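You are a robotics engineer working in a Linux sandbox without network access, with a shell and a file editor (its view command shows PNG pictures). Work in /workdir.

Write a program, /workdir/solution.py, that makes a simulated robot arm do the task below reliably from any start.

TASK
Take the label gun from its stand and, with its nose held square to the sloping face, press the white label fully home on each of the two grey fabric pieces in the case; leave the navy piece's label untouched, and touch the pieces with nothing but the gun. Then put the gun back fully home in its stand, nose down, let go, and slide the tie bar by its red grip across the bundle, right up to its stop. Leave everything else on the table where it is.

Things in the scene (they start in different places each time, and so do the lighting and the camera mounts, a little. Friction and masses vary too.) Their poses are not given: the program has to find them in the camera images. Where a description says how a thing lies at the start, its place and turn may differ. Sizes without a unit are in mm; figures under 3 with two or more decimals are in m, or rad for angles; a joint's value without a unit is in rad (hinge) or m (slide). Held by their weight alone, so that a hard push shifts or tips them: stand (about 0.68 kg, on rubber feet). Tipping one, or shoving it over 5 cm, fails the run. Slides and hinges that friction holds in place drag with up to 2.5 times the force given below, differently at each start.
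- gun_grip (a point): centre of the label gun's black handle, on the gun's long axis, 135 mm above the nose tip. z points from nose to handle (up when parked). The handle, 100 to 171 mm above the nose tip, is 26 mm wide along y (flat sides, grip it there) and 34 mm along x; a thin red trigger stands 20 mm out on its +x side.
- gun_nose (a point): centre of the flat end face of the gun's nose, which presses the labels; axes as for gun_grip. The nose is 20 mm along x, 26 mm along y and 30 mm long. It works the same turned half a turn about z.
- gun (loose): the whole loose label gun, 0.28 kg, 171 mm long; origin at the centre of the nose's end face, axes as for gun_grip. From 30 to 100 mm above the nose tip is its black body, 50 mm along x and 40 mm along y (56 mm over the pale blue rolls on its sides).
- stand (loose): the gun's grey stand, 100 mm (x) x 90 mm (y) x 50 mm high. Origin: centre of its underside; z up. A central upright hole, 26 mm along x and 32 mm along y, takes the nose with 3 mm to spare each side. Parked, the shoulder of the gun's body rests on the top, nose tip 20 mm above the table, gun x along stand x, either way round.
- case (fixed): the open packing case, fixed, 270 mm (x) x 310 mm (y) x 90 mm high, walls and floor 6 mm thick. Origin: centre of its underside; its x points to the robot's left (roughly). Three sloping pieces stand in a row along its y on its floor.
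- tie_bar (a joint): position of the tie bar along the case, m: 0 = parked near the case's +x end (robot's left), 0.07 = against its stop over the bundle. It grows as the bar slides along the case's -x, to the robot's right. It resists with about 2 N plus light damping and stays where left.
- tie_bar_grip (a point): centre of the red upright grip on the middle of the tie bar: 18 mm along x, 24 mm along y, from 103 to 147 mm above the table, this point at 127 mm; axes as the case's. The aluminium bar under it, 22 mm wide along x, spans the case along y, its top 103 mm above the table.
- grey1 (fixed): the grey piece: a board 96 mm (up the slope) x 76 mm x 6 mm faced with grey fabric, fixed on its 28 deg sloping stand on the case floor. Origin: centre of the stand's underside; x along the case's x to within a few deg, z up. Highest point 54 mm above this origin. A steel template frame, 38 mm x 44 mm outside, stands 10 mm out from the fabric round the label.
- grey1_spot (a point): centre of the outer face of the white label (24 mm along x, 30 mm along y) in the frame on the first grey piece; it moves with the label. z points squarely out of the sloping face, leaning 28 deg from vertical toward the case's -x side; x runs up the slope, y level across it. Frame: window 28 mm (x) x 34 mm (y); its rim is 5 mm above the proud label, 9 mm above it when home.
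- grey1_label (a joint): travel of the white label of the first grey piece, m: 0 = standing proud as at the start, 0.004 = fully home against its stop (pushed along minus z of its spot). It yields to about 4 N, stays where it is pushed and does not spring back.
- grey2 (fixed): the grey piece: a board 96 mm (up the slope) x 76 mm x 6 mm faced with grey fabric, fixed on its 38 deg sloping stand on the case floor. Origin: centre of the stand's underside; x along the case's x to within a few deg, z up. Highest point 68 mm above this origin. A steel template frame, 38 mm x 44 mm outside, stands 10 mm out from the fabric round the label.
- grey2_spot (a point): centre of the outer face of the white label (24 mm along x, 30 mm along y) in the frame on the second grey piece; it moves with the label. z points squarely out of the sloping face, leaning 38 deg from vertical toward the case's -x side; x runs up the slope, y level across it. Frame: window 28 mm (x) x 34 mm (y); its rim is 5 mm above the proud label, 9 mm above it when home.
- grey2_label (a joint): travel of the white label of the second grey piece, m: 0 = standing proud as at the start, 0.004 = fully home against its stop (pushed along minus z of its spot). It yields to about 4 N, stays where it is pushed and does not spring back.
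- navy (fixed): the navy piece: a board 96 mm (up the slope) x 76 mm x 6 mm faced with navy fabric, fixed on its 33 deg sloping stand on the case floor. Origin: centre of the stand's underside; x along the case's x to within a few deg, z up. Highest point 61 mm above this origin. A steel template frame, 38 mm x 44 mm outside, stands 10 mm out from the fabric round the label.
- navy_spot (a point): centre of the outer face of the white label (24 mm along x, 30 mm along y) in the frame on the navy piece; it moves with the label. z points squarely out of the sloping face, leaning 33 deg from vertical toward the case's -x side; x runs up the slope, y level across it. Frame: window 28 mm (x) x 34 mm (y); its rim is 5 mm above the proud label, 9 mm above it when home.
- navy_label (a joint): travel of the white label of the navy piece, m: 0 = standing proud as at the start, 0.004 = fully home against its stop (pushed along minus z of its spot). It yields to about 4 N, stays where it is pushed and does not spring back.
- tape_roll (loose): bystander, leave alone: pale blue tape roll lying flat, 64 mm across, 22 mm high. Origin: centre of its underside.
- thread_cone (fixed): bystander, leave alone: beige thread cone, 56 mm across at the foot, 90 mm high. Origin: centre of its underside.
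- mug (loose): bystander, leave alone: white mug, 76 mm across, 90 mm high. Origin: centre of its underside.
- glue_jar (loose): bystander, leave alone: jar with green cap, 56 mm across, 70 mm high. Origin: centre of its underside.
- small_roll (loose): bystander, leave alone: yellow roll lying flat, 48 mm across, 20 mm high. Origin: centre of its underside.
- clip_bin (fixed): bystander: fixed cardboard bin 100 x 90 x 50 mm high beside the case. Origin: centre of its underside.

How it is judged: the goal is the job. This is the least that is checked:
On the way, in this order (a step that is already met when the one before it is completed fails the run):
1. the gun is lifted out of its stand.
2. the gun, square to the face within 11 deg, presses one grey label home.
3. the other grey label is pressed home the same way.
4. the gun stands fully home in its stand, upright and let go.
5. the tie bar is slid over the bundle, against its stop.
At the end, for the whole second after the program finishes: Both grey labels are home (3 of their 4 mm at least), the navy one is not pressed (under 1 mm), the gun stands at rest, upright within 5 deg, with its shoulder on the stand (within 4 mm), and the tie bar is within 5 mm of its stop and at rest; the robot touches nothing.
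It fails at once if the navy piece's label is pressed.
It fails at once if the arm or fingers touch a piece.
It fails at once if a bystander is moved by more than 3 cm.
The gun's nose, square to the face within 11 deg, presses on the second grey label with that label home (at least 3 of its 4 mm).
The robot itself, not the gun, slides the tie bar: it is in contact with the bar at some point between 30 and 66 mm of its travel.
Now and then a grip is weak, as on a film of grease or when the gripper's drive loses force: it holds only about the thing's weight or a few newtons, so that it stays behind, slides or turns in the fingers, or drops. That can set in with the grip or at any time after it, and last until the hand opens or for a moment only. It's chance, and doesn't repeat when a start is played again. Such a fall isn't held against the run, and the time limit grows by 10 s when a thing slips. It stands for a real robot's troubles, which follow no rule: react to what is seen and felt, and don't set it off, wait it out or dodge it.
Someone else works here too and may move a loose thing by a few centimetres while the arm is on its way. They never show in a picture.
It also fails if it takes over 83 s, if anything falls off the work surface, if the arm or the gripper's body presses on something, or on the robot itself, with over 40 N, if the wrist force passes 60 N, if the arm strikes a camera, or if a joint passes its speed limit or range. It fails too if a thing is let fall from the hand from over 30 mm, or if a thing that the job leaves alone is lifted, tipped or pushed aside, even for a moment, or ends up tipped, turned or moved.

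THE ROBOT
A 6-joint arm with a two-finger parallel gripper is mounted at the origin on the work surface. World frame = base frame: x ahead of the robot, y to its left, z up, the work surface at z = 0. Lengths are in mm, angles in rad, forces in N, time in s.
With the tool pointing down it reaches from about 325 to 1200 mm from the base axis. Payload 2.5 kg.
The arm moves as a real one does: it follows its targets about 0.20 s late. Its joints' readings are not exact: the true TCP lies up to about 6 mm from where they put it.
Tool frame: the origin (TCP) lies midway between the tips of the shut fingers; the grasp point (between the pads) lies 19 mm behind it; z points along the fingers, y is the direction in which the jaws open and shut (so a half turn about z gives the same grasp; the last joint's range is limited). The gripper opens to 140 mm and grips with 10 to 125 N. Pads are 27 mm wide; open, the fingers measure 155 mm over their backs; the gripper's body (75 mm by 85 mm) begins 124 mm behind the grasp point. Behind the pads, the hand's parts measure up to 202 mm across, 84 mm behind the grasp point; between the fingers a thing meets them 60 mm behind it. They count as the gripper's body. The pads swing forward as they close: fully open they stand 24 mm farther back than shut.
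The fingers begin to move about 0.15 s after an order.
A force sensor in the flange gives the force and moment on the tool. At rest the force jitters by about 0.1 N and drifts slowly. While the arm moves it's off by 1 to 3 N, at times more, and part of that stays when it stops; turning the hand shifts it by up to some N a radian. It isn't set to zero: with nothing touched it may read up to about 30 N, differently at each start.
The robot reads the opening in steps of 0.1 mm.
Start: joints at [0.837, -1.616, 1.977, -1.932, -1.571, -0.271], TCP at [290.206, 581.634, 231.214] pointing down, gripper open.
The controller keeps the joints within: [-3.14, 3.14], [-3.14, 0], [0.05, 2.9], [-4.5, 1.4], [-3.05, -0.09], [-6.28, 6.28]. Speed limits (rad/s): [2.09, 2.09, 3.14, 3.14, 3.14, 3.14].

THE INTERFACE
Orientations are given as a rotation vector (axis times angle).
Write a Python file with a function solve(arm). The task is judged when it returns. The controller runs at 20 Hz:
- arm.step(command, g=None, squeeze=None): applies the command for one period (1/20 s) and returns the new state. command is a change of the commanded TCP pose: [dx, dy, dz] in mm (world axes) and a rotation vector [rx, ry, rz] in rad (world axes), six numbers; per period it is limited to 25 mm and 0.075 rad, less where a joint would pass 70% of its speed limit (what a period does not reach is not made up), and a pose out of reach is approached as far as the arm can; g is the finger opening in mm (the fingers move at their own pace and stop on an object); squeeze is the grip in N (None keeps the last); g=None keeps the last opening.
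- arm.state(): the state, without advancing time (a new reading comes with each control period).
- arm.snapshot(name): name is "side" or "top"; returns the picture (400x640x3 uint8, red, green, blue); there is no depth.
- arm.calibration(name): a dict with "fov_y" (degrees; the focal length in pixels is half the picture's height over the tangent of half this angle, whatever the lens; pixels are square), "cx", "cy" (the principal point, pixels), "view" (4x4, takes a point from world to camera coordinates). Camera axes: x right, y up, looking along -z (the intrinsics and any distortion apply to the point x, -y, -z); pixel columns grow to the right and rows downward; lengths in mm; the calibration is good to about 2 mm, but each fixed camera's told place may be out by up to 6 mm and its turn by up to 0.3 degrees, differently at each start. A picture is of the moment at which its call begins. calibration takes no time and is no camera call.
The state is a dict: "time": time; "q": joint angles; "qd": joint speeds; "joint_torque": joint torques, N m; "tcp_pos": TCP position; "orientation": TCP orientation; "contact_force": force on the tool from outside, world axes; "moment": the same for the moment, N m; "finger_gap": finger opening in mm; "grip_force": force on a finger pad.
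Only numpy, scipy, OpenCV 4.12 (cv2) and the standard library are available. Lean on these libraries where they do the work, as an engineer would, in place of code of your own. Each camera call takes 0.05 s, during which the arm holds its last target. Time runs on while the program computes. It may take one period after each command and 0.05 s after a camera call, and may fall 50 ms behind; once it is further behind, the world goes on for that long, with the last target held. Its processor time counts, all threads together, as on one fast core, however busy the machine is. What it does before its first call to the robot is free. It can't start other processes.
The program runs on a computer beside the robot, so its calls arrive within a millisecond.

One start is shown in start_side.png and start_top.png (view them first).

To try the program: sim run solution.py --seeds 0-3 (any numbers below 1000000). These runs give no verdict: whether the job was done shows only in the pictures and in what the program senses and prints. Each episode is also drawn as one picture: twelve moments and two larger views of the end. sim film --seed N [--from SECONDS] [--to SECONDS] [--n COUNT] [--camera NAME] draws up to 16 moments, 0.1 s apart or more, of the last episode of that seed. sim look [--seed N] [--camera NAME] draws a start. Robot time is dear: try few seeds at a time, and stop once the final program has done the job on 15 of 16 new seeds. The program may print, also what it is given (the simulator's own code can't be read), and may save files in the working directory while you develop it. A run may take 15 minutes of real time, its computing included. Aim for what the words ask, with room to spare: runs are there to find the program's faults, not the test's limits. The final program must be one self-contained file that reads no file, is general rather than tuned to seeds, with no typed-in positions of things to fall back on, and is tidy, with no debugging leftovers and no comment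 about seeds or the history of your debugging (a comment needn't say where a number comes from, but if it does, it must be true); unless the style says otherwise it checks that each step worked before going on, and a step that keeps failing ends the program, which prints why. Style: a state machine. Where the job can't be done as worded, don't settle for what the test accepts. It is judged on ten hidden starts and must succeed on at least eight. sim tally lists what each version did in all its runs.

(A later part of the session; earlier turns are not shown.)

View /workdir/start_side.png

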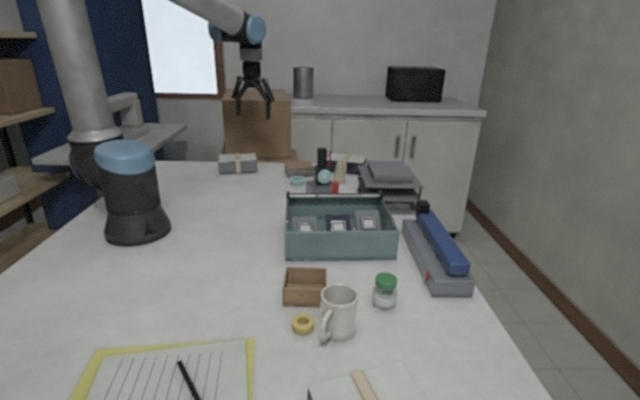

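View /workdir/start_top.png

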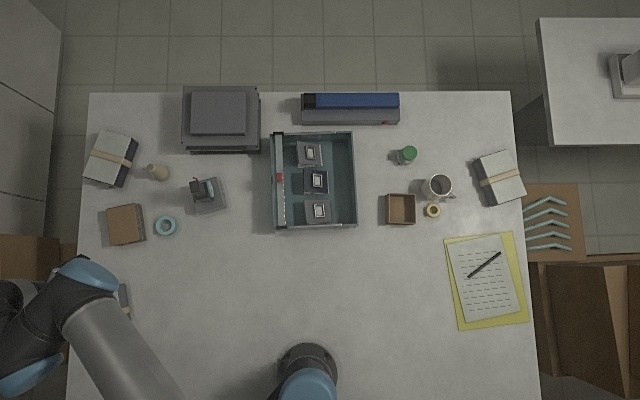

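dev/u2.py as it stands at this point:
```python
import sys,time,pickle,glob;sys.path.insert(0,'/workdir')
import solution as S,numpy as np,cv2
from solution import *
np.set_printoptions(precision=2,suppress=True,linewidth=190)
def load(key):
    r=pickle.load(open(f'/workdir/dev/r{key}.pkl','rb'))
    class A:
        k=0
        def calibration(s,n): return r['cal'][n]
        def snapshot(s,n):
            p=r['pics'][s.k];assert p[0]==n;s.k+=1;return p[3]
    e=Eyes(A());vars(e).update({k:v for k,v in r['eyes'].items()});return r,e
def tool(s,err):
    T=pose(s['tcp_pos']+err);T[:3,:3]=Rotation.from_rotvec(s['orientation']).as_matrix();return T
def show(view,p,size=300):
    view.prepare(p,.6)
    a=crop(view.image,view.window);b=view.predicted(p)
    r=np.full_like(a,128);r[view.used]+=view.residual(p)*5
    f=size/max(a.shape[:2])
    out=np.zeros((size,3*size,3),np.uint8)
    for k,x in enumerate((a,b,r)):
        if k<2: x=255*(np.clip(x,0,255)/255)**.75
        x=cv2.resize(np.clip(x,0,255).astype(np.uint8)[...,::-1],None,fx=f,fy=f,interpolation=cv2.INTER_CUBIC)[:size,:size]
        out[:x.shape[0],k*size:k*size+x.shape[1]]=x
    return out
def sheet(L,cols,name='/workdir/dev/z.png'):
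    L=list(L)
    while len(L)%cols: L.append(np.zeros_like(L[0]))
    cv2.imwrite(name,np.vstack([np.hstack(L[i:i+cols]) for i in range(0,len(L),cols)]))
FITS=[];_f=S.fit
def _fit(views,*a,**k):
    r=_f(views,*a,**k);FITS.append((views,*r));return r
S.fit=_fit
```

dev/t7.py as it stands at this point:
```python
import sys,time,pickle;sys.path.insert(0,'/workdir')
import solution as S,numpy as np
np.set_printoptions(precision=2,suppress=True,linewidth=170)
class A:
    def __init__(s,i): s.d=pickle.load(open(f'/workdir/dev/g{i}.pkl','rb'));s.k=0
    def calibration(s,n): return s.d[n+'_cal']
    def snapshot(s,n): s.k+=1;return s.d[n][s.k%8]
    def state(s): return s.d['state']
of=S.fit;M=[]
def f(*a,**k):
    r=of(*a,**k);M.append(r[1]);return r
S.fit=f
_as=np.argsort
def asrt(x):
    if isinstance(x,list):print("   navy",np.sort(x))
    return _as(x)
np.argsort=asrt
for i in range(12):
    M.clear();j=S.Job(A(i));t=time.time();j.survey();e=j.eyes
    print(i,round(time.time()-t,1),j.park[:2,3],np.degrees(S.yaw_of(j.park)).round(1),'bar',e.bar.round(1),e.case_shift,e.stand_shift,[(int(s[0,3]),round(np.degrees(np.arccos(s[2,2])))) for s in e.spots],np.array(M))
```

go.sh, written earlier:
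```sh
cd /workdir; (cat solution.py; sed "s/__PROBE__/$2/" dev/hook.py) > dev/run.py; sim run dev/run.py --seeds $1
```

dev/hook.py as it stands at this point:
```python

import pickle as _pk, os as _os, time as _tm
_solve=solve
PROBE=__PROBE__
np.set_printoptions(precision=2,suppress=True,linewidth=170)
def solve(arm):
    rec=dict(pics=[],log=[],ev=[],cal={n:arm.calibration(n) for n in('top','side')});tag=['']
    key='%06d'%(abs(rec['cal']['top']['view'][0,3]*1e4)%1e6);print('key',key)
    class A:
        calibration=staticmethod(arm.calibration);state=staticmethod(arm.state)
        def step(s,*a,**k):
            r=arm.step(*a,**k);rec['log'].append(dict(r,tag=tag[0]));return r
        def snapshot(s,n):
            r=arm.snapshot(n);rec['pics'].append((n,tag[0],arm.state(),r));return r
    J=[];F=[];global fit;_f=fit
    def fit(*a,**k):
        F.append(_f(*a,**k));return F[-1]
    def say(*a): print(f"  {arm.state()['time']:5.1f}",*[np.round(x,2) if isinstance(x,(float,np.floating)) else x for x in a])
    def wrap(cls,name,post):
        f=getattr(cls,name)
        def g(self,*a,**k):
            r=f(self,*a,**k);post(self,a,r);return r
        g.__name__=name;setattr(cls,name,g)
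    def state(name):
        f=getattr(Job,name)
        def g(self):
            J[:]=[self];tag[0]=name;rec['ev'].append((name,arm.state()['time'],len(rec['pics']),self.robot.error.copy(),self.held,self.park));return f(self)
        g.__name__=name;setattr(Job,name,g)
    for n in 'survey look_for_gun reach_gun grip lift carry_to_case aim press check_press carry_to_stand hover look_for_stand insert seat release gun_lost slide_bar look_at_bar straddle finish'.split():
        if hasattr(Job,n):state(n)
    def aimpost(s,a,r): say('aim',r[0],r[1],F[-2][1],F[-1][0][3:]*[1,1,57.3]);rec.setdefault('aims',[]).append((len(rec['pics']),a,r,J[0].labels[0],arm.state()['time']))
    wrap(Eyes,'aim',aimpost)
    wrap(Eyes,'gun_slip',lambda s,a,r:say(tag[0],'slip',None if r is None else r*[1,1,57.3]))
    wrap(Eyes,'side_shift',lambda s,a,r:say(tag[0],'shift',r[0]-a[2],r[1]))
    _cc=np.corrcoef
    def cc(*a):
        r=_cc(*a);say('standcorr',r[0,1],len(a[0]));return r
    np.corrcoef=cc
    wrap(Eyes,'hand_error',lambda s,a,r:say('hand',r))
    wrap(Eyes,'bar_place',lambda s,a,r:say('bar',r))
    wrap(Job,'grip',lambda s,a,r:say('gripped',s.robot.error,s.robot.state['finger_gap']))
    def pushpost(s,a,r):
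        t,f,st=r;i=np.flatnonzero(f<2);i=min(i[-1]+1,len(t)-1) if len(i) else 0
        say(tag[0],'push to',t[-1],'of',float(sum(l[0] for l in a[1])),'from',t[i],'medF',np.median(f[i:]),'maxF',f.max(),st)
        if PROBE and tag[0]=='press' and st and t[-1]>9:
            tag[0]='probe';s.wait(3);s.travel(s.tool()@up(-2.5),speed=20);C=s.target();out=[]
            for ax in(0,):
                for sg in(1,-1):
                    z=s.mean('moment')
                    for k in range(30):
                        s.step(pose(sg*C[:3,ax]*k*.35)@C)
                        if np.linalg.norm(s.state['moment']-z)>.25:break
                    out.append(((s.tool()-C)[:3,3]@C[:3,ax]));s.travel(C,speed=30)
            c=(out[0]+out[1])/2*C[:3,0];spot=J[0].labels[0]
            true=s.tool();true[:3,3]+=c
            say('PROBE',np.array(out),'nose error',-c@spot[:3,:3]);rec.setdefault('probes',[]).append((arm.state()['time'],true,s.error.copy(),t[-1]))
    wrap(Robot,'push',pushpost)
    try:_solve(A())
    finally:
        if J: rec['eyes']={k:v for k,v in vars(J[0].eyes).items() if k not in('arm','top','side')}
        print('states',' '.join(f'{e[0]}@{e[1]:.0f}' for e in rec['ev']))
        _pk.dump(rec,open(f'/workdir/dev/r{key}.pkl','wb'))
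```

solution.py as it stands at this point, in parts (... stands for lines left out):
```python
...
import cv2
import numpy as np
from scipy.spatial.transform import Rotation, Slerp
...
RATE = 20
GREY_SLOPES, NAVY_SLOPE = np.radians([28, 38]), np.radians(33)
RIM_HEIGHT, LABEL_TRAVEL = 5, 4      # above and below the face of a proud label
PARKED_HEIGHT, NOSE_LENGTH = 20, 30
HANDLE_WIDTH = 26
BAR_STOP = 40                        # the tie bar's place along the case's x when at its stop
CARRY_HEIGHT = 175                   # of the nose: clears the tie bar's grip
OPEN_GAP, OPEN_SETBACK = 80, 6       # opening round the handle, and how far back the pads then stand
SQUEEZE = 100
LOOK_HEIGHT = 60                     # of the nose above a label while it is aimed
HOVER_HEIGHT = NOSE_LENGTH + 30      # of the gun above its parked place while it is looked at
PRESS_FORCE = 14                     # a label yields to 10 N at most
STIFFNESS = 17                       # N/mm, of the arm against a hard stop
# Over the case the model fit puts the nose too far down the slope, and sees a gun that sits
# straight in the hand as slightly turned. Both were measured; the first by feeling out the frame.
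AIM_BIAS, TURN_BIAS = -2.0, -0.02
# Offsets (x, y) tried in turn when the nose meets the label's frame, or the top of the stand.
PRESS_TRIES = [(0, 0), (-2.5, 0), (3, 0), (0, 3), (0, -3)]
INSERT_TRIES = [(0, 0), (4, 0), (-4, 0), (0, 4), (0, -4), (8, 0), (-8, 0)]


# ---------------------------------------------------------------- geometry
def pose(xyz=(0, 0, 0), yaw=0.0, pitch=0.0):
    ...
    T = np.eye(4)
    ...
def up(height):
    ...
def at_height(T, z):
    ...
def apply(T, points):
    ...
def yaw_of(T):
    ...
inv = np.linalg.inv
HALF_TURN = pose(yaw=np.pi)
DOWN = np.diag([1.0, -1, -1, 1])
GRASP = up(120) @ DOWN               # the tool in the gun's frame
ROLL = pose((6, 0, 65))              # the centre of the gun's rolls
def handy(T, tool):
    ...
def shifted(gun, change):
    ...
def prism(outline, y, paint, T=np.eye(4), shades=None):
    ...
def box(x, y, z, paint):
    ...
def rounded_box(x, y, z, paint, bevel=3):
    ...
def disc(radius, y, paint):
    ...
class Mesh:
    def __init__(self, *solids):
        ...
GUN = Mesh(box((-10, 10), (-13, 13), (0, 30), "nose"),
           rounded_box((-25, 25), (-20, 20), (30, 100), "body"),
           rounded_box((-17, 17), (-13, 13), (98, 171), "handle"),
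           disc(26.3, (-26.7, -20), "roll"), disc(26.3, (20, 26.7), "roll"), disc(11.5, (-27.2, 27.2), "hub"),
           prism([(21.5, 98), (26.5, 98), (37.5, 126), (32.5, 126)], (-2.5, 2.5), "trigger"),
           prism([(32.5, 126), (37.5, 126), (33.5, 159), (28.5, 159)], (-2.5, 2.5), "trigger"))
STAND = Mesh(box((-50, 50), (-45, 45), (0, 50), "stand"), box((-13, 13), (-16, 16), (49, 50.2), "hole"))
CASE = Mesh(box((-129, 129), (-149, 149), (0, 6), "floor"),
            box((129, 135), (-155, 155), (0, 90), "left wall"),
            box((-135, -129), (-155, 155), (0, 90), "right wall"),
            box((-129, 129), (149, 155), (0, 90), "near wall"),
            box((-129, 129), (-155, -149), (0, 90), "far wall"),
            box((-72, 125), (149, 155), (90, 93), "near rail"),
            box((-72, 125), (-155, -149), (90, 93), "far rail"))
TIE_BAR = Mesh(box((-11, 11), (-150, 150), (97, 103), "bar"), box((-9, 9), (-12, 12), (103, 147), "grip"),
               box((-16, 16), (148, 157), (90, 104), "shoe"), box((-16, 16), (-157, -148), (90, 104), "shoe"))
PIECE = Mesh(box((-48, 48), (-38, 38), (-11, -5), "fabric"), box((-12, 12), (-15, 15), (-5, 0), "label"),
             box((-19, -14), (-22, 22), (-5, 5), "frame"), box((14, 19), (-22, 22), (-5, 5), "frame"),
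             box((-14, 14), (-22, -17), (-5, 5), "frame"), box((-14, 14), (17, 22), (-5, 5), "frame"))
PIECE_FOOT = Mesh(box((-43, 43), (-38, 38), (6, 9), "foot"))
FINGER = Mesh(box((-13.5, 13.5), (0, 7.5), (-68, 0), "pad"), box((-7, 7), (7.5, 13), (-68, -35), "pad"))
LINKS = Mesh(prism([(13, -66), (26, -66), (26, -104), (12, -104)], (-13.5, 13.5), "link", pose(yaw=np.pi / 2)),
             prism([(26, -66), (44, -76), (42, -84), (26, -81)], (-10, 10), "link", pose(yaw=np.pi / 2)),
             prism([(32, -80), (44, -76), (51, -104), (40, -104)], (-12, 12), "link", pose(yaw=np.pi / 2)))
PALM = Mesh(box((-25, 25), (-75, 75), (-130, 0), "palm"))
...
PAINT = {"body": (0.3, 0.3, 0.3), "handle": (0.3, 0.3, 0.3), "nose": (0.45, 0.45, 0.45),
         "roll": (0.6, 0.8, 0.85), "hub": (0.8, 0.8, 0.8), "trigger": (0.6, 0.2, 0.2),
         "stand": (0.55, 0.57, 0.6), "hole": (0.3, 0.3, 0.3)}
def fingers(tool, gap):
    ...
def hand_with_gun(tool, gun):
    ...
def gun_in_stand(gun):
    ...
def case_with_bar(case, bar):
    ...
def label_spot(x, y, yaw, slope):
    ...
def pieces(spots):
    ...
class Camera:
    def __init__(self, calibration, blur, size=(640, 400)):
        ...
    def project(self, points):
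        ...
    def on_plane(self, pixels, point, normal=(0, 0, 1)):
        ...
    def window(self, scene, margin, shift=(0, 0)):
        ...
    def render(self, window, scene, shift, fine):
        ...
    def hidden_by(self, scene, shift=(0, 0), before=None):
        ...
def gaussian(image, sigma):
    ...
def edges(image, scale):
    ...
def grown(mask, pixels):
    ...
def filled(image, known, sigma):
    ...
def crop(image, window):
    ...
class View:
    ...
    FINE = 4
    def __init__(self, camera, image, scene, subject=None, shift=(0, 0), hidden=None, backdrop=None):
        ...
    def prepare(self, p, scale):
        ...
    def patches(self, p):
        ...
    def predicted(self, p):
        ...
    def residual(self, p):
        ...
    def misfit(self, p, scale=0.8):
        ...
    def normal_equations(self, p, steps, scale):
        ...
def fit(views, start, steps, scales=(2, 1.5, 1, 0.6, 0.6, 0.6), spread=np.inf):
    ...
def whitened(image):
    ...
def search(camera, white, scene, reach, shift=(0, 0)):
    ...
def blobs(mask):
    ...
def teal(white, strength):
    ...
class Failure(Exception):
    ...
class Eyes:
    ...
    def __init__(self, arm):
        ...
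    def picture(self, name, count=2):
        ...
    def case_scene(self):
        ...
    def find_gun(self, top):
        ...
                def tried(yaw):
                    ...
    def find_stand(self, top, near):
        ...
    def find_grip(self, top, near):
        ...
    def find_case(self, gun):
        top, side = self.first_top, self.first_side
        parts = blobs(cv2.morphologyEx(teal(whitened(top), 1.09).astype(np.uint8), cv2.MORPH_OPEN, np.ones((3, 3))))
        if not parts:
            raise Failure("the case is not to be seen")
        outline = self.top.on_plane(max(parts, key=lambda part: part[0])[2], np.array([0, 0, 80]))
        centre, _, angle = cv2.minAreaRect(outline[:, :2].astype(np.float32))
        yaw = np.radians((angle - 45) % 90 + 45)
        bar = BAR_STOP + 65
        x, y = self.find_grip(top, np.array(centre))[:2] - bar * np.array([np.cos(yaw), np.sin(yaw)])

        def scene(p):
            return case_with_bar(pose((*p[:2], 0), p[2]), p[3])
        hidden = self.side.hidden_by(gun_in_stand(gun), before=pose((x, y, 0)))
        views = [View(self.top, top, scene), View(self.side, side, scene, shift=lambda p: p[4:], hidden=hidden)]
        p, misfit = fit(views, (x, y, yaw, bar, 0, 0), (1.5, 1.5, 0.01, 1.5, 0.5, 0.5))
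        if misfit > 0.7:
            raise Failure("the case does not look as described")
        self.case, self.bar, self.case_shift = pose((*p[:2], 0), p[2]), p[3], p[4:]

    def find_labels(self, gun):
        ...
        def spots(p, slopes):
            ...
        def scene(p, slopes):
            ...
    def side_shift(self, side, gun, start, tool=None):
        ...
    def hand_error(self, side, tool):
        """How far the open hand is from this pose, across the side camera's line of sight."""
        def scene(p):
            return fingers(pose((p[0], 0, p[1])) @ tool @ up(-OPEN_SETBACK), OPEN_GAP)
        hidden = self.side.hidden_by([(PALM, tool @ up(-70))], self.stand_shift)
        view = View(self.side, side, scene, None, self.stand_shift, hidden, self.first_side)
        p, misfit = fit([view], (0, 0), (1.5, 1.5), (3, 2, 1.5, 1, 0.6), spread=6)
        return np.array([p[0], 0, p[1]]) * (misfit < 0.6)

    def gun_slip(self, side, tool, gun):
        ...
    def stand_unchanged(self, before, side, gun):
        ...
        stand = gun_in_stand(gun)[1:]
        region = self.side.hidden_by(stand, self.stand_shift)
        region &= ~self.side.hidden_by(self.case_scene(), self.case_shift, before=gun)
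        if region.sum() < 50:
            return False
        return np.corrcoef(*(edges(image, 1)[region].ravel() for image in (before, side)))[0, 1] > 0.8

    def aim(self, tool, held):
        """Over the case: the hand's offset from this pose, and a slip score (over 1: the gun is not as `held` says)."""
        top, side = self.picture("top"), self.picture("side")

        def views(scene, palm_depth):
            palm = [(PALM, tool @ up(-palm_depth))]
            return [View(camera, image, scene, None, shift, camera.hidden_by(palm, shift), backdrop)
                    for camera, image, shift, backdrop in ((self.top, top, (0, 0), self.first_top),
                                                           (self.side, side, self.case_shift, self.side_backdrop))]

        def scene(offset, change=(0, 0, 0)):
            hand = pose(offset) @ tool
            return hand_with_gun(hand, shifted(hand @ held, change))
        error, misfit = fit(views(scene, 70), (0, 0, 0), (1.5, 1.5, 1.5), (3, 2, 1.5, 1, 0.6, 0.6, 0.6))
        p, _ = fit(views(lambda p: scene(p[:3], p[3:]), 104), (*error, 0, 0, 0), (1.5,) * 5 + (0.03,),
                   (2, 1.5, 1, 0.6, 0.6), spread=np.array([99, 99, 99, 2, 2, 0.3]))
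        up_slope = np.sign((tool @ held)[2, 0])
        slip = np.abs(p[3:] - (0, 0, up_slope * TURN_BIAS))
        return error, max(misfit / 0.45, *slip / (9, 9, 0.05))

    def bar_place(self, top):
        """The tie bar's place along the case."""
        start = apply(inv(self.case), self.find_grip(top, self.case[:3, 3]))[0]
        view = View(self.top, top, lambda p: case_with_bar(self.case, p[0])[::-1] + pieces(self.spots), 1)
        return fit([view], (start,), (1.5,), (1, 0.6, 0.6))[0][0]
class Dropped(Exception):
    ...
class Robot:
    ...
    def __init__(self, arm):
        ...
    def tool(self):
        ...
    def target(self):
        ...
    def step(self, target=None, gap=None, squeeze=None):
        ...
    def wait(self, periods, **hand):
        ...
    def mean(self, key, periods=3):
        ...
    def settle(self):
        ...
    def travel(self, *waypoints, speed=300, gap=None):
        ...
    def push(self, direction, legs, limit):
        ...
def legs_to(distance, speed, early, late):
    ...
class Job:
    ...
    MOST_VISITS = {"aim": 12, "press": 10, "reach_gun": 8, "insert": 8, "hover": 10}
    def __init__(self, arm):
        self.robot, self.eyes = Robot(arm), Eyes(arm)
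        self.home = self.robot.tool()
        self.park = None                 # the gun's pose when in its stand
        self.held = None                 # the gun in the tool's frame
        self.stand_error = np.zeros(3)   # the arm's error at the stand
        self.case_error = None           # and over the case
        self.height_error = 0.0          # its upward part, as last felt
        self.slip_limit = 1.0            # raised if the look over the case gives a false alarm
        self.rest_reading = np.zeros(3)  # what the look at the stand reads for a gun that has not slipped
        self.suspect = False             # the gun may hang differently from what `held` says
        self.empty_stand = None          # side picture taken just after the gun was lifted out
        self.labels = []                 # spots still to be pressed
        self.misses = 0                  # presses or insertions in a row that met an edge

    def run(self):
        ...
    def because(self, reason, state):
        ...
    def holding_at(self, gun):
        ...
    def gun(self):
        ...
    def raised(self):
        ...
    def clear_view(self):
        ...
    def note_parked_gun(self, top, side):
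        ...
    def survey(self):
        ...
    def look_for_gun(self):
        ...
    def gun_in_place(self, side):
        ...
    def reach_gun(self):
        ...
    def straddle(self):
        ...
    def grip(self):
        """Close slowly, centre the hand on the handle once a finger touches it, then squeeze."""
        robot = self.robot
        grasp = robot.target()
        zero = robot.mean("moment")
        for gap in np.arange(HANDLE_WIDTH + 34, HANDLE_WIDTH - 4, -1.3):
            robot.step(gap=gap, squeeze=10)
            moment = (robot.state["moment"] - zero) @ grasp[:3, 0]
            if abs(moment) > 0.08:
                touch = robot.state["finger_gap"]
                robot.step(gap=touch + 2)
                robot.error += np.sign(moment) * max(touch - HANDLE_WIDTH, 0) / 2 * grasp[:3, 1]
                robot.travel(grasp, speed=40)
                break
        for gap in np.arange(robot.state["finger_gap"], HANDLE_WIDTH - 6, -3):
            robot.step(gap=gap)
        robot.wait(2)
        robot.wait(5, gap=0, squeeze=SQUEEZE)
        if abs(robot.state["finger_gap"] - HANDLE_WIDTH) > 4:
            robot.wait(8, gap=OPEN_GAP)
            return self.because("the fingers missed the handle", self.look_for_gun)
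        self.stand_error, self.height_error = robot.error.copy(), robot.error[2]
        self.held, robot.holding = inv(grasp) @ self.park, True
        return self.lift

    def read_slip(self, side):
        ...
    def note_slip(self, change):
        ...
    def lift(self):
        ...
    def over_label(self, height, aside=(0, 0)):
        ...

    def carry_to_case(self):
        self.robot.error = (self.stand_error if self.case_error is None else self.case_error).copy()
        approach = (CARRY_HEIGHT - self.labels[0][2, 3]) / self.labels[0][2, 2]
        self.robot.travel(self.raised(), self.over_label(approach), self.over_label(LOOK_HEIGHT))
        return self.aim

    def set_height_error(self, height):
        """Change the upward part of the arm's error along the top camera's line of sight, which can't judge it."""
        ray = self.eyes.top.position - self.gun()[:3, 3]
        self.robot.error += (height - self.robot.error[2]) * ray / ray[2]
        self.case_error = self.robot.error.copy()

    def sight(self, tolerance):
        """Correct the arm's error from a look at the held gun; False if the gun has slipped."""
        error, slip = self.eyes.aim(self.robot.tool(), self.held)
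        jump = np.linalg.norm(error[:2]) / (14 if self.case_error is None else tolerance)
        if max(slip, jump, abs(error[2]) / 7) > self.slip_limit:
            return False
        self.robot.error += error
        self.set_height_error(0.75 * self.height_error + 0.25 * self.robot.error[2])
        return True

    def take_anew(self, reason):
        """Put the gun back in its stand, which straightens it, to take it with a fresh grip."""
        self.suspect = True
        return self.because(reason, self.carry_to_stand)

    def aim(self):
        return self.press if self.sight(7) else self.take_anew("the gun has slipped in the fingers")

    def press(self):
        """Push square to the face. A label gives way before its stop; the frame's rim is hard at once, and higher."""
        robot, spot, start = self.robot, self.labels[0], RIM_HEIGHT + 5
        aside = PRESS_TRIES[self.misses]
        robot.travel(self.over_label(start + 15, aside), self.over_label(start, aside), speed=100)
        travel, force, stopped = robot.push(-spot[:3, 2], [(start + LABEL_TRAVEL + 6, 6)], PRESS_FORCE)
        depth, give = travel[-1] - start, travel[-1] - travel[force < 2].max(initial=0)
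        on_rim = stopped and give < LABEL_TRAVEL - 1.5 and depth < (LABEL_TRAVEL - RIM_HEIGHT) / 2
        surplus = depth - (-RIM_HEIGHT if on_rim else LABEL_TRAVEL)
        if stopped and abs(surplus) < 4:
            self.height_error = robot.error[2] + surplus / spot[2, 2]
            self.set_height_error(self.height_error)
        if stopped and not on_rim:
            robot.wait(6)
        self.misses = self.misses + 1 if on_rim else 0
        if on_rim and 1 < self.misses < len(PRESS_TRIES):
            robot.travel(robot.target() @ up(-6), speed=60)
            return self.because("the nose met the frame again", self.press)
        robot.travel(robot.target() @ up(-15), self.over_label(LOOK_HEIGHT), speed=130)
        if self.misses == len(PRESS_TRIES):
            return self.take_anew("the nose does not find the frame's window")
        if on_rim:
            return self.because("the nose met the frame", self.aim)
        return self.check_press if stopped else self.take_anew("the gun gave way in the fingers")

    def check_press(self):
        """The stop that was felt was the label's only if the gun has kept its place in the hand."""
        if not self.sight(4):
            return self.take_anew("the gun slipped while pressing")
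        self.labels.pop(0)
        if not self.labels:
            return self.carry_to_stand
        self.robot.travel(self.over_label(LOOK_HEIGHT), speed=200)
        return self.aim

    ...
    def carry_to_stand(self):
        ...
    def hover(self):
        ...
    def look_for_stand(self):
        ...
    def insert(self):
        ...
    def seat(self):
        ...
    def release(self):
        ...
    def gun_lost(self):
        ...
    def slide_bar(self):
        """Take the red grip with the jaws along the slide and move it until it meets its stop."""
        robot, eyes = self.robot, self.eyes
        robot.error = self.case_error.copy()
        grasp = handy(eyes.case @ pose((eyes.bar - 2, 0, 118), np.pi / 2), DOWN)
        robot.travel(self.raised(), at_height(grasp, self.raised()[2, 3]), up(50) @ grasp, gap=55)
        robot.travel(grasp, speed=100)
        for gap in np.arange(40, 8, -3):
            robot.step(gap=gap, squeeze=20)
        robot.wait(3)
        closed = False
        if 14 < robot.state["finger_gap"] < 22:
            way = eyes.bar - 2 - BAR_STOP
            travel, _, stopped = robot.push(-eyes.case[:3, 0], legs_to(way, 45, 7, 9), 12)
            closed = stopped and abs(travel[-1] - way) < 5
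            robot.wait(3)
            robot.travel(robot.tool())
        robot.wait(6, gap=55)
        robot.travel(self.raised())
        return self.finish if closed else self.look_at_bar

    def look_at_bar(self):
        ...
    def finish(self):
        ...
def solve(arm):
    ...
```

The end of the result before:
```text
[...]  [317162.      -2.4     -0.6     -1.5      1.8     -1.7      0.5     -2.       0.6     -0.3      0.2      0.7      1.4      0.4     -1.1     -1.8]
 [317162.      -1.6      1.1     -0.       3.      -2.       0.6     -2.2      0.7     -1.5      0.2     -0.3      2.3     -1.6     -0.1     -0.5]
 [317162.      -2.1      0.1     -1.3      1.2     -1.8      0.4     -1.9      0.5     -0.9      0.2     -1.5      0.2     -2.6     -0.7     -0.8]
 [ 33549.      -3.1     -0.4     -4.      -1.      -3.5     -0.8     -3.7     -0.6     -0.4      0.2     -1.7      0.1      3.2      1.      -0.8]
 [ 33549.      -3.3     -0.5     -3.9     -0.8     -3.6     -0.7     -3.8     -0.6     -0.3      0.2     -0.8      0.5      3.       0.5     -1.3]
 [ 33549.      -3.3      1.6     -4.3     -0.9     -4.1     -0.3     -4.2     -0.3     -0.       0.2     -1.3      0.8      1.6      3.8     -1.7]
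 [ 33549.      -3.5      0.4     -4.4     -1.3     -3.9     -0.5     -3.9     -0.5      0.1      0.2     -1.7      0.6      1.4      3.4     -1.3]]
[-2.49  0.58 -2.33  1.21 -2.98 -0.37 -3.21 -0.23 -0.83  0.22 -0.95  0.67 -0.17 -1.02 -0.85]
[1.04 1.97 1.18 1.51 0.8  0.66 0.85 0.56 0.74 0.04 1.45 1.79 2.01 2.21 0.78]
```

```bash
cd /workdir; python3 - <<'E'
s=open('solution.py').read()
def rep(a,b):
    global s
    assert s.count(a)==1,(s.count(a),a);s=s.replace(a,b)
def between(a,b,new):
    global s
    i=s.index(a);j=s.index(b,i);s=s[:i]+new+s[j:]
rep("= -2.0, -0.02","= -3.0, -0.015")
between("        if not parts:","        def scene(p):\n            return case_with_bar",'''        parts = [pixels for area, _, pixels in parts if area > 450]
        if not parts:
            raise Failure("the case is not to be seen")
        # The pieces may cut the floor in two.
        middle = max(parts, key=len).mean(0)
        pixels = np.vstack([part for part in parts if np.linalg.norm(part.mean(0) - middle) < 70])
        centre, _, angle = cv2.minAreaRect(np.float32(self.top.on_plane(pixels, np.array([0, 0, 80]))[:, :2]))
        grip, bar = self.find_grip(top, np.array(centre)), BAR_STOP + 63
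        yaws = np.radians((angle - 45) % 90 + 45 + np.arange(-9, 10, 3))
        guesses = [(grip[0] - bar * np.cos(yaw), grip[1] - bar * np.sin(yaw), yaw, bar, 0, 0) for yaw in yaws]

''')
rep("before=pose((x, y, 0)))","before=pose((*centre, 0)))")
rep("p, misfit = fit(views, (x, y, yaw, bar, 0, 0), (1.5,","start = min(guesses, key=lambda guess: views[0].misfit(guess, 1.5))\n        p, misfit = fit(views, start, (1.5,")
between("    def aim(self, tool, held):","        up_slope =",'''    def aim(self, tool, held):
        """Over the case: the hand's level offset from this pose, and a score that is over 1 if the gun has slipped.

        The gun's height is known better from the stand than the side camera can tell it here."""
        top, side = self.picture("top"), self.picture("side")

        def views(scene, palm_depth, side_shift):
            palm = [(PALM, tool @ up(-palm_depth))]
            return [View(self.top, top, scene, None, (0, 0), self.top.hidden_by(palm), self.first_top),
                    View(self.side, side, scene, None, side_shift, self.side.hidden_by(palm, self.case_shift),
                         self.side_backdrop)]

        def scene(offset, change=(0, 0, 0)):
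            hand = pose(offset) @ tool
            return hand_with_gun(hand, shifted(hand @ held, change))
        (x, y, _), misfit = fit(views(lambda p: scene((*p[:2], 0)), 70, lambda p: self.case_shift + (0, p[2])),
                                (0, 0, 0), (1.5, 1.5, 0.5), (3, 2, 1.5, 1, 0.6, 0.6, 0.6))
        p, _ = fit(views(lambda p: scene(p[:3], p[3:]), 104, self.case_shift), (x, y, 0, 0, 0, 0),
                   (1.5,) * 5 + (0.03,), (2, 1.5, 1, 0.6, 0.6, 0.6), spread=np.array([99, 99, 99, 2, 2, 0.3]))
''')
rep("return error, max(misfit","return np.array([x, y, 0]), max(misfit")
rep("        self.height_error = 0.0          # its upward part, as last felt\n","")
rep('''        self.stand_error, self.height_error = robot.error.copy(), robot.error[2]
        self.held, robot.holding = inv(grasp) @ self.park, True
''','''        self.stand_error, self.held, robot.holding = robot.error.copy(), inv(grasp) @ self.park, True
''')
rep("        self.robot.error = (self.stand_error if self.case_error is None else self.case_error).copy()\n","")
between("    def set_height_error","    def take_anew",'''    def sight(self, tolerance):
        """Correct the arm's error from a look at the held gun; False if the gun has slipped."""
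        offset, slip = self.eyes.aim(self.robot.tool(), self.held)
        if max(slip, np.linalg.norm(offset) / tolerance) > self.slip_limit:
            return False
        self.robot.error += offset
        self.case_error = self.robot.error.copy()
        return True

''')
rep("self.sight(7)","self.sight(14)");rep("self.sight(4)","self.sight(3)")
between("        robot, spot, start = self.robot","        self.misses = self.misses + 1",'''        robot, spot, start = self.robot, self.labels[0], RIM_HEIGHT + 11
        aside = PRESS_TRIES[self.misses]
        robot.travel(self.over_label(start, aside), speed=100)
        legs = legs_to(start + LABEL_TRAVEL, 15, LABEL_TRAVEL + RIM_HEIGHT + 2, 5)
        travel, force, stopped = robot.push(-spot[:3, 2], legs, PRESS_FORCE)
        depth, give = travel[-1] - start, travel[-1] - travel[force < 2].max(initial=0)
        on_rim = stopped and give < LABEL_TRAVEL - 1.5 and depth < (LABEL_TRAVEL - RIM_HEIGHT) / 2
        home = stopped and not on_rim and give < LABEL_TRAVEL + RIM_HEIGHT - 1.5
        if home:
            robot.wait(6)
        elif on_rim:
            robot.error[2] += np.clip(depth + RIM_HEIGHT, -6, 6) / spot[2, 2]
''')
rep("robot.target() @ up(-6), speed=60)\n            return self.because(\"the nose met the frame again","robot.target() @ up(-10), speed=60)\n            return self.because(\"the nose met the frame again")
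rep("self.check_press if stopped else","self.check_press if home else")
rep("legs_to(way, 45, 7, 9)","legs_to(way, 45, 9, 9)")
open('solution.py','w').write(s)
E
cat > dev/t13.py <<'E'
from u2 import *
import multiprocessing as mp
def f(k):
    r=pickle.load(open(k,'rb'))
    class A:
        k=0
        def calibration(s,n): return r['cal'][n]
        def snapshot(s,n): s.k+=1;return r['pics'][s.k-1][3]
        def state(s): return r['pics'][0][2]
    j=Job(A());FITS.clear();j.survey();e=j.eyes
    return k[-10:-4],np.degrees(yaw_of(e.case)).round(1),e.bar.round(1),np.array([x[2] for x in FITS])[3:]
with mp.Pool(4) as P:
    for x in P.map(f,glob.glob('/workdir/dev/r??????.pkl')):print(*x)
E
cd dev; OMP_NUM_THREADS=1 python3 t13.py; OMP_NUM_THREADS=1 python3 t7.py | grep -v navy | cut -c1-150
```

```text
189519 80.5 99.3 [0.21 0.31 0.17 0.17 0.37 0.18 0.18]
227628 83.6 95.6 [0.26 0.46 0.1  0.1  0.17 0.27 0.17]
311821 97.2 92.9 [0.22 0.48 0.2  0.2  0.1  0.45 0.17]
037876 81.0 100.3 [0.23 0.53 0.34 0.35 0.16 0.41 0.17]
398434 83.0 106.2 [0.23 0.38 0.22 0.23 0.48 0.27 0.22]
449106 95.5 105.7 [0.22 0.46 0.2  0.2  0.33 0.11 0.14]
050958 81.1 104.8 [0.35 0.41 0.21 0.21 0.12 0.32 0.19]
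135558 84.7 98.8 [0.23 0.39 0.19 0.19 0.17 0.43 0.2 ]
083857 91.5 102.9 [0.29 0.33 0.26 0.25 0.5  0.28 0.27]
320004 87.8 96.9 [0.23 0.34 0.31 0.32 0.19 0.6  0.18]
121186 91.0 103.4 [0.21 0.33 0.13 0.13 0.41 0.18 0.18]
317162 82.0 107.6 [0.28 0.24 0.26 0.26 0.35 0.31 0.31]
004221 95.3 106.0 [0.21 0.32 0.18 0.18 0.45 0.22 0.21]
033549 98.8 100.7 [0.21 0.38 0.17 0.17 0.15 0.4  0.18]
084809 87.1 103.1 [0.2  0.56 0.06 0.06 0.26 0.15 0.16]
035192 85.3 100.4 [0.33 0.26 0.27 0.28 0.5  0.24 0.28]
0 2.1 [489.65 340.99] 8.3 bar 99.2 [-1.68  0.08] [-1.8 -0.3] [(446, 33), (542, 28), (639, 38)] [0.3  0.21 0.22 0.21 0.31 0.18 0.18 0.36 0.18 0.18]
1 2.0 [471.12 342.29] -3.7 bar 100.7 [2.08 2.22] [2.29 1.36] [(425, 33), (522, 28), (618, 38)] [0.21 0.27 0.21 0.21 0.38 0.17 0.17 0.15 0.4  0.18]
2 2.2 [510.49 362.1 ] -14.7 bar 107.2 [-0.94 -0.41] [-0.51 -0.22] [(578, 33), (677, 28), (487, 38)] [0.29 0.4  0.28 0.29 0.24 0.26 0.26 0.35 0.31 0.31
3 2.0 [562.6  256.46] -11.6 bar 102.8 [0.1  0.99] [0.85 1.87] [(662, 33), (476, 28), (570, 38)] [0.35 0.31 0.29 0.29 0.33 0.26 0.25 0.49 0.28 0.27]
4 1.8 [462.16 243.08] 6.1 bar 103.5 [-0.53 -1.02] [-0.74 -0.95] [(639, 33), (543, 28), (446, 38)] [0.27 0.2  0.19 0.21 0.33 0.13 0.13 0.4  0.19 0.18]
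5 2.2 [546.29 301.87] -10.9 bar 101.0 [0.47 0.15] [ 0.03 -0.77] [(577, 33), (674, 28), (483, 38)] [0.34 0.21 0.2  0.2  0.5  0.13 0.13 0.13 0.45 0.16]
6 2.1 [554.35 315.85] 12.2 bar 98.5 [-1.42 -0.62] [-1.77 -0.74] [(675, 33), (578, 28), (485, 38)] [0.38 0.27 0.22 0.23 0.39 0.19 0.19 0.43 0.16 0.2 ]
7 2.0 [ 551.08 -319.92] -5.6 bar 96.8 [ 1.57 -0.77] [ 0.92 -2.03] [(549, 33), (455, 38), (640, 28)] [0.34 0.24 0.24 0.24 0.34 0.31 0.31 0.19 0.6  0.18
8 1.9 [ 564.36 -329.05] -4.4 bar 105.5 [-0.14  1.13] [0.08 0.83] [(473, 33), (660, 38), (569, 28)] [0.35 0.23 0.22 0.22 0.46 0.2  0.2  0.33 0.11 0.13]
9 2.0 [ 492.73 -330.13] 12.9 bar 105.7 [-4.14 -0.07] [-4.31  0.66] [(444, 33), (538, 28), (637, 38)] [0.45 0.21 0.21 0.21 0.32 0.18 0.18 0.42 0.21 0.2
10 2.2 [508.89 374.62] 10.2 bar 106.2 [-0.52 -2.22] [-1.22 -2.25] [(498, 33), (688, 28), (594, 38)] [0.23 0.29 0.23 0.23 0.38 0.25 0.22 0.47 0.27 0.22
11 2.2 [ 450.16 -343.64] -12.1 bar 100.3 [ 2.49 -1.26] [ 2.85 -1.64] [(525, 33), (435, 28), (619, 38)] [0.24 0.33 0.23 0.23 0.53 0.34 0.34 0.4  0.16 0
```

```bash
cd /workdir; sed -i 's/if misfit > 0.7:/if misfit > 0.8:/' solution.py; python3 - <<'E'
h=open('dev/hook.py').read()
h=h.replace("PROBE=__PROBE__","MODE='__PROBE__';PROBE=MODE=='1'")
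h=h.replace("""            r=arm.step(*a,**k);rec""","""            if W[0]==0 and MODE.startswith('weak') and tag[0]==MODE.split(':')[1] and arm.state()['time']>rec['ev'][-1][1]+float(MODE.split(':')[3]):W[0]=1;say('INJECT')
            if W[0]==1:
                if (k.get('g') or 0)>27:W[0]=2
                else:k=dict(g=float(MODE.split(':')[2]),squeeze=10)
            r=arm.step(*a,**k);rec""")
h=h.replace("    class A:","    W=[0]\n    class A:")
h=h.replace("    def pushpost","""    def move(s,a,r):
        if W[0]:return
        W[0]=2;s.park=pose((12,-28,0))@s.park@pose(yaw=.15)
        if s.empty_stand is not None:s.empty_stand=np.roll(s.empty_stand,(2,3),(0,1))
    if MODE=='gun':wrap(Job,'survey',move)
    if MODE=='stand':wrap(Job,'lift',move)
    def pushpost""")
open('dev/hook.py','w').write(h)
E
for a in "15 gun" "16 stand" "11 stand" "13 weak:carry_to_case:26.05:1.2"; do bash dev/go.sh $a | grep -v "drawn\|^1 run"; done
```

```text
seed 15: ran (67.49 s, 6.69 s of it while the program computed)
  peaks (forces smoothed over 0.04 s; joint_speed as a share of its limit): {'wrist_N': 19.9, 'joint_speed': 0.36}
  printed:
    key 050958
        1.6 survey shift [-0.44  0.11] 0.21
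        6.6 reach_gun shift [-6.22 -7.61] 0.44
    6.4 s: the gun has been moved
        9.5 look_for_gun shift [-0.91  0.01] 0.21
       11.9 reach_gun shift [-0.01  0.02] 0.21
       11.9 hand [-0.46  0.    1.22]
       13.7 straddle shift [-0.1  -0.07] 0.21
       16.2 gripped [0.29 7.92 1.22] 24.51
       18.2 lift slip [ -0.12 -54.79   0.88]
    17.6 s: the gun stayed behind in its stand
       19.3 seat push to 4.72 of 9.79 from 4.72 medF 5.99 maxF 5.99 True
       19.6 seat slip [-0.37  0.23 -0.02]
       21.5 straddle shift [-0.09 -0.19] 0.2
       23.9 gripped [0.27 7.78 1.22] 24.51
       25.5 lift slip [0.5  1.04 0.48]
       29.6 aim [-3.41 -3.24  0.  ] 0.83 0.27 [ 1.68  2.75 -3.25]
       33.8 press push to 20.34 of 25.0 from 16.07 medF 5.74 maxF 15.71 True
       36.3 aim [-0.29  0.86  0.  ] 0.55 0.25 [ 1.45  2.75 -0.04]
       39.2 aim [0.83 0.73 0.  ] 0.47 0.14 [ 0.2   4.22 -2.13]
       43.5 press push to 20.78 of 25.0 from 16.59 medF 7.79 maxF 15.68 True
       46.0 aim [-0.07 -0.34  0.  ] 0.36 0.16 [ 1.69  3.26 -1.84]
       49.3 hover slip [0.56 1.06 0.44]
       49.3 standcorr 1.0 7479
       51.9 insert push to 10.98 of 11.0 from 10.98 medF -0.19 maxF 0.26 False
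       54.2 seat push to 23.71 of 29.02 from 23.71 medF 6.14 maxF 6.14 True
       54.4 seat slip [-0.3   0.47  0.92]
       56.5 release shift [-0.03 -0.22] 0.22
       64.2 slide_bar push to 61.66 of 71.85 from 61.39 medF 8.16 maxF 12.82 True
    66.2 s: done: both grey labels pressed, gun parked, tie bar at its stop
    states survey@0 reach_gun@2 look_for_gun@7 reach_gun@9 straddle@12 grip@14 lift@16 seat@18 release@20 straddle@20 grip@22 lift@24 carry_to_case@26 aim@29 press@30 check_press@35 aim@38 press@39 check_press@45 carry_to_stand@46 hover@49 insert@49 seat@52 release@54 slide_bar@57 finish@66
seed 16: ran (58.54 s, 5.14 s of it while the program computed)
  peaks (forces smoothed over 0.04 s; joint_speed as a share of its limit): {'wrist_N': 22.24, 'joint_speed': 0.57}
  printed:
    key 084809
        1.4 survey shift [-0.76 -1.27] 0.06
        4.2 reach_gun shift [ 0.07 -0.03] 0.06
        4.2 hand [-8.44  0.   -4.93]
        5.9 straddle shift [ 0.17 -0.01] 0.05
        8.4 gripped [-7.43 -4.54 -4.93] 24.13
       10.0 lift slip [ 0.89 -0.29 -1.5 ]
       14.2 aim [0.34 3.25 0.  ] 0.36 0.16 [0.87 0.16 0.04]
       18.5 press push to 20.88 of 25.0 from 16.63 medF 7.31 maxF 14.7 True
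       21.0 aim [0.06 0.5  0.  ] 0.43 0.18 [ 1.79 -2.69  0.39]
       23.8 aim [1.9  0.44 0.  ] 0.61 0.13 [ 0.95 -5.53 -2.  ]
       28.1 press push to 20.71 of 25.0 from 16.46 medF 9.71 maxF 16.99 True
       30.6 aim [0.01 0.18 0.  ] 0.51 0.14 [ 0.24 -4.63 -0.42]
       34.0 hover slip [ 1.29 -0.3  -2.48]
       34.0 standcorr 0.21 1008
    33.8 s: the stand seems to have been moved
       40.4 hover slip [ 0.81 -0.55 -1.25]
       43.0 insert push to 10.89 of 11.0 from 10.89 medF -0.02 maxF 0.76 False
       45.3 seat push to 23.68 of 29.11 from 23.68 medF 6.69 maxF 6.69 True
       45.5 seat slip [ 0.31 -0.77 -1.08]
       47.6 release shift [0.02 0.03] 0.05
       55.3 slide_bar push to 64.0 of 70.06 from 63.75 medF 7.8 maxF 12.46 True
    57.2 s: done: both grey labels pressed, gun parked, tie bar at its stop
    states survey@0 reach_gun@2 straddle@4 grip@6 lift@8 carry_to_case@10 aim@13 press@14 check_press@20 aim@23 press@24 check_press@30 carry_to_stand@31 hover@34 look_for_stand@34 hover@39 insert@40 seat@43 release@46 slide_bar@48 finish@57
seed 11: ran (61.79 s, 6.49 s of it while the program computed)
  peaks (forces smoothed over 0.04 s; joint_speed as a share of its limit): {'wrist_N': 22.0, 'joint_speed': 0.39}
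  printed:
    key 037876
        1.6 survey shift [ 0.74 -0.32] 0.34
        6.6 reach_gun shift [ 0.01 -0.06] 0.35
        6.6 hand [-4.98  0.   -0.43]
        8.4 straddle shift [ 0.05 -0.16] 0.3
       10.9 gripped [-4.26  3.31 -0.43] 24.51
       12.9 lift slip [ 0.07  1.14 -0.71]
       17.0 aim [-2.74  0.5   0.  ] 0.49 0.17 [ 4.42  0.03 -0.46]
       21.5 press push to 22.13 of 25.0 from 17.95 medF 5.5 maxF 14.93 True
       24.1 aim [ 0.03 -0.05  0.  ] 0.48 0.22 [ 3.76  0.07 -0.08]
       26.7 aim [ 0.57 -0.22  0.  ] 0.47 0.21 [ 2.91 -2.47 -0.33]
       31.0 press push to 21.35 of 25.0 from 17.17 medF 9.68 maxF 14.01 True
       33.5 aim [ 0.11 -0.18  0.  ] 0.5 0.22 [ 2.5  -2.57  0.18]
       37.0 hover slip [ 1.07  1.35 -0.11]
       37.0 standcorr 0.23 7575
    36.8 s: the stand seems to have been moved
       44.0 hover slip [ 0.03  0.91 -0.65]
       46.6 insert push to 10.97 of 11.0 from 10.97 medF 0.36 maxF 0.65 False
       48.9 seat push to 23.71 of 29.03 from 23.71 medF 6.05 maxF 6.05 True
       49.1 seat slip [-0.11  0.71 -0.26]
       51.2 release shift [ 0.05 -0.21] 0.33
       58.5 slide_bar push to 56.7 of 67.32 from 56.46 medF 8.58 maxF 13.25 True
    60.5 s: done: both grey labels pressed, gun parked, tie bar at its stop
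    states survey@0 reach_gun@2 straddle@7 grip@8 lift@11 carry_to_case@13 aim@16 press@17 check_press@23 aim@26 press@27 check_press@33 carry_to_stand@34 hover@37 look_for_stand@37 hover@42 insert@44 seat@47 release@49 slide_bar@51 finish@60
seed 13: stopped at 25.75 s: the force at the wrist passed 60 N (25.75 s, 4.92 s of it while the program computed)
  peaks (forces smoothed over 0.04 s; joint_speed as a share of its limit): {'wrist_N': 61.02, 'joint_speed': 0.54}
  printed:
    key 035192
        1.5 survey shift [0.61 0.09] 0.27
        4.6 reach_gun shift [ 0.03 -0.17] 0.29
        4.6 hand [0.63 0.   0.04]
        6.3 straddle shift [ 0.02 -0.35] 0.28
        8.9 gripped [1.2  1.97 0.04] 24.51
       10.8 lift slip [ 1.81  4.78 -1.4 ]
       12.1 INJECT
       15.0 aim [-1.03 -3.58  0.  ] 1.22 0.55 [-5.44  1.45 -0.5 ]
    14.1 s: the gun has slipped in the fingers
       19.0 carry_to_stand slip [ -4.54 122.14  21.6 ]
       21.7 hover slip [-8.17 12.29  3.2 ]
    21.1 s: the gun has moved in the fingers
       23.1 hover slip [-4.22  3.09  8.99]
    22.5 s: the gun has moved in the fingers
       24.6 hover slip [ -0.95  38.85 -42.7 ]
    24.1 s: the gun has moved in the fingers
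    states survey@0 reach_gun@2 straddle@5 grip@6 lift@9 carry_to_case@11 aim@14 carry_to_stand@15 hover@19 hover@22 hover@23 hover@25
```

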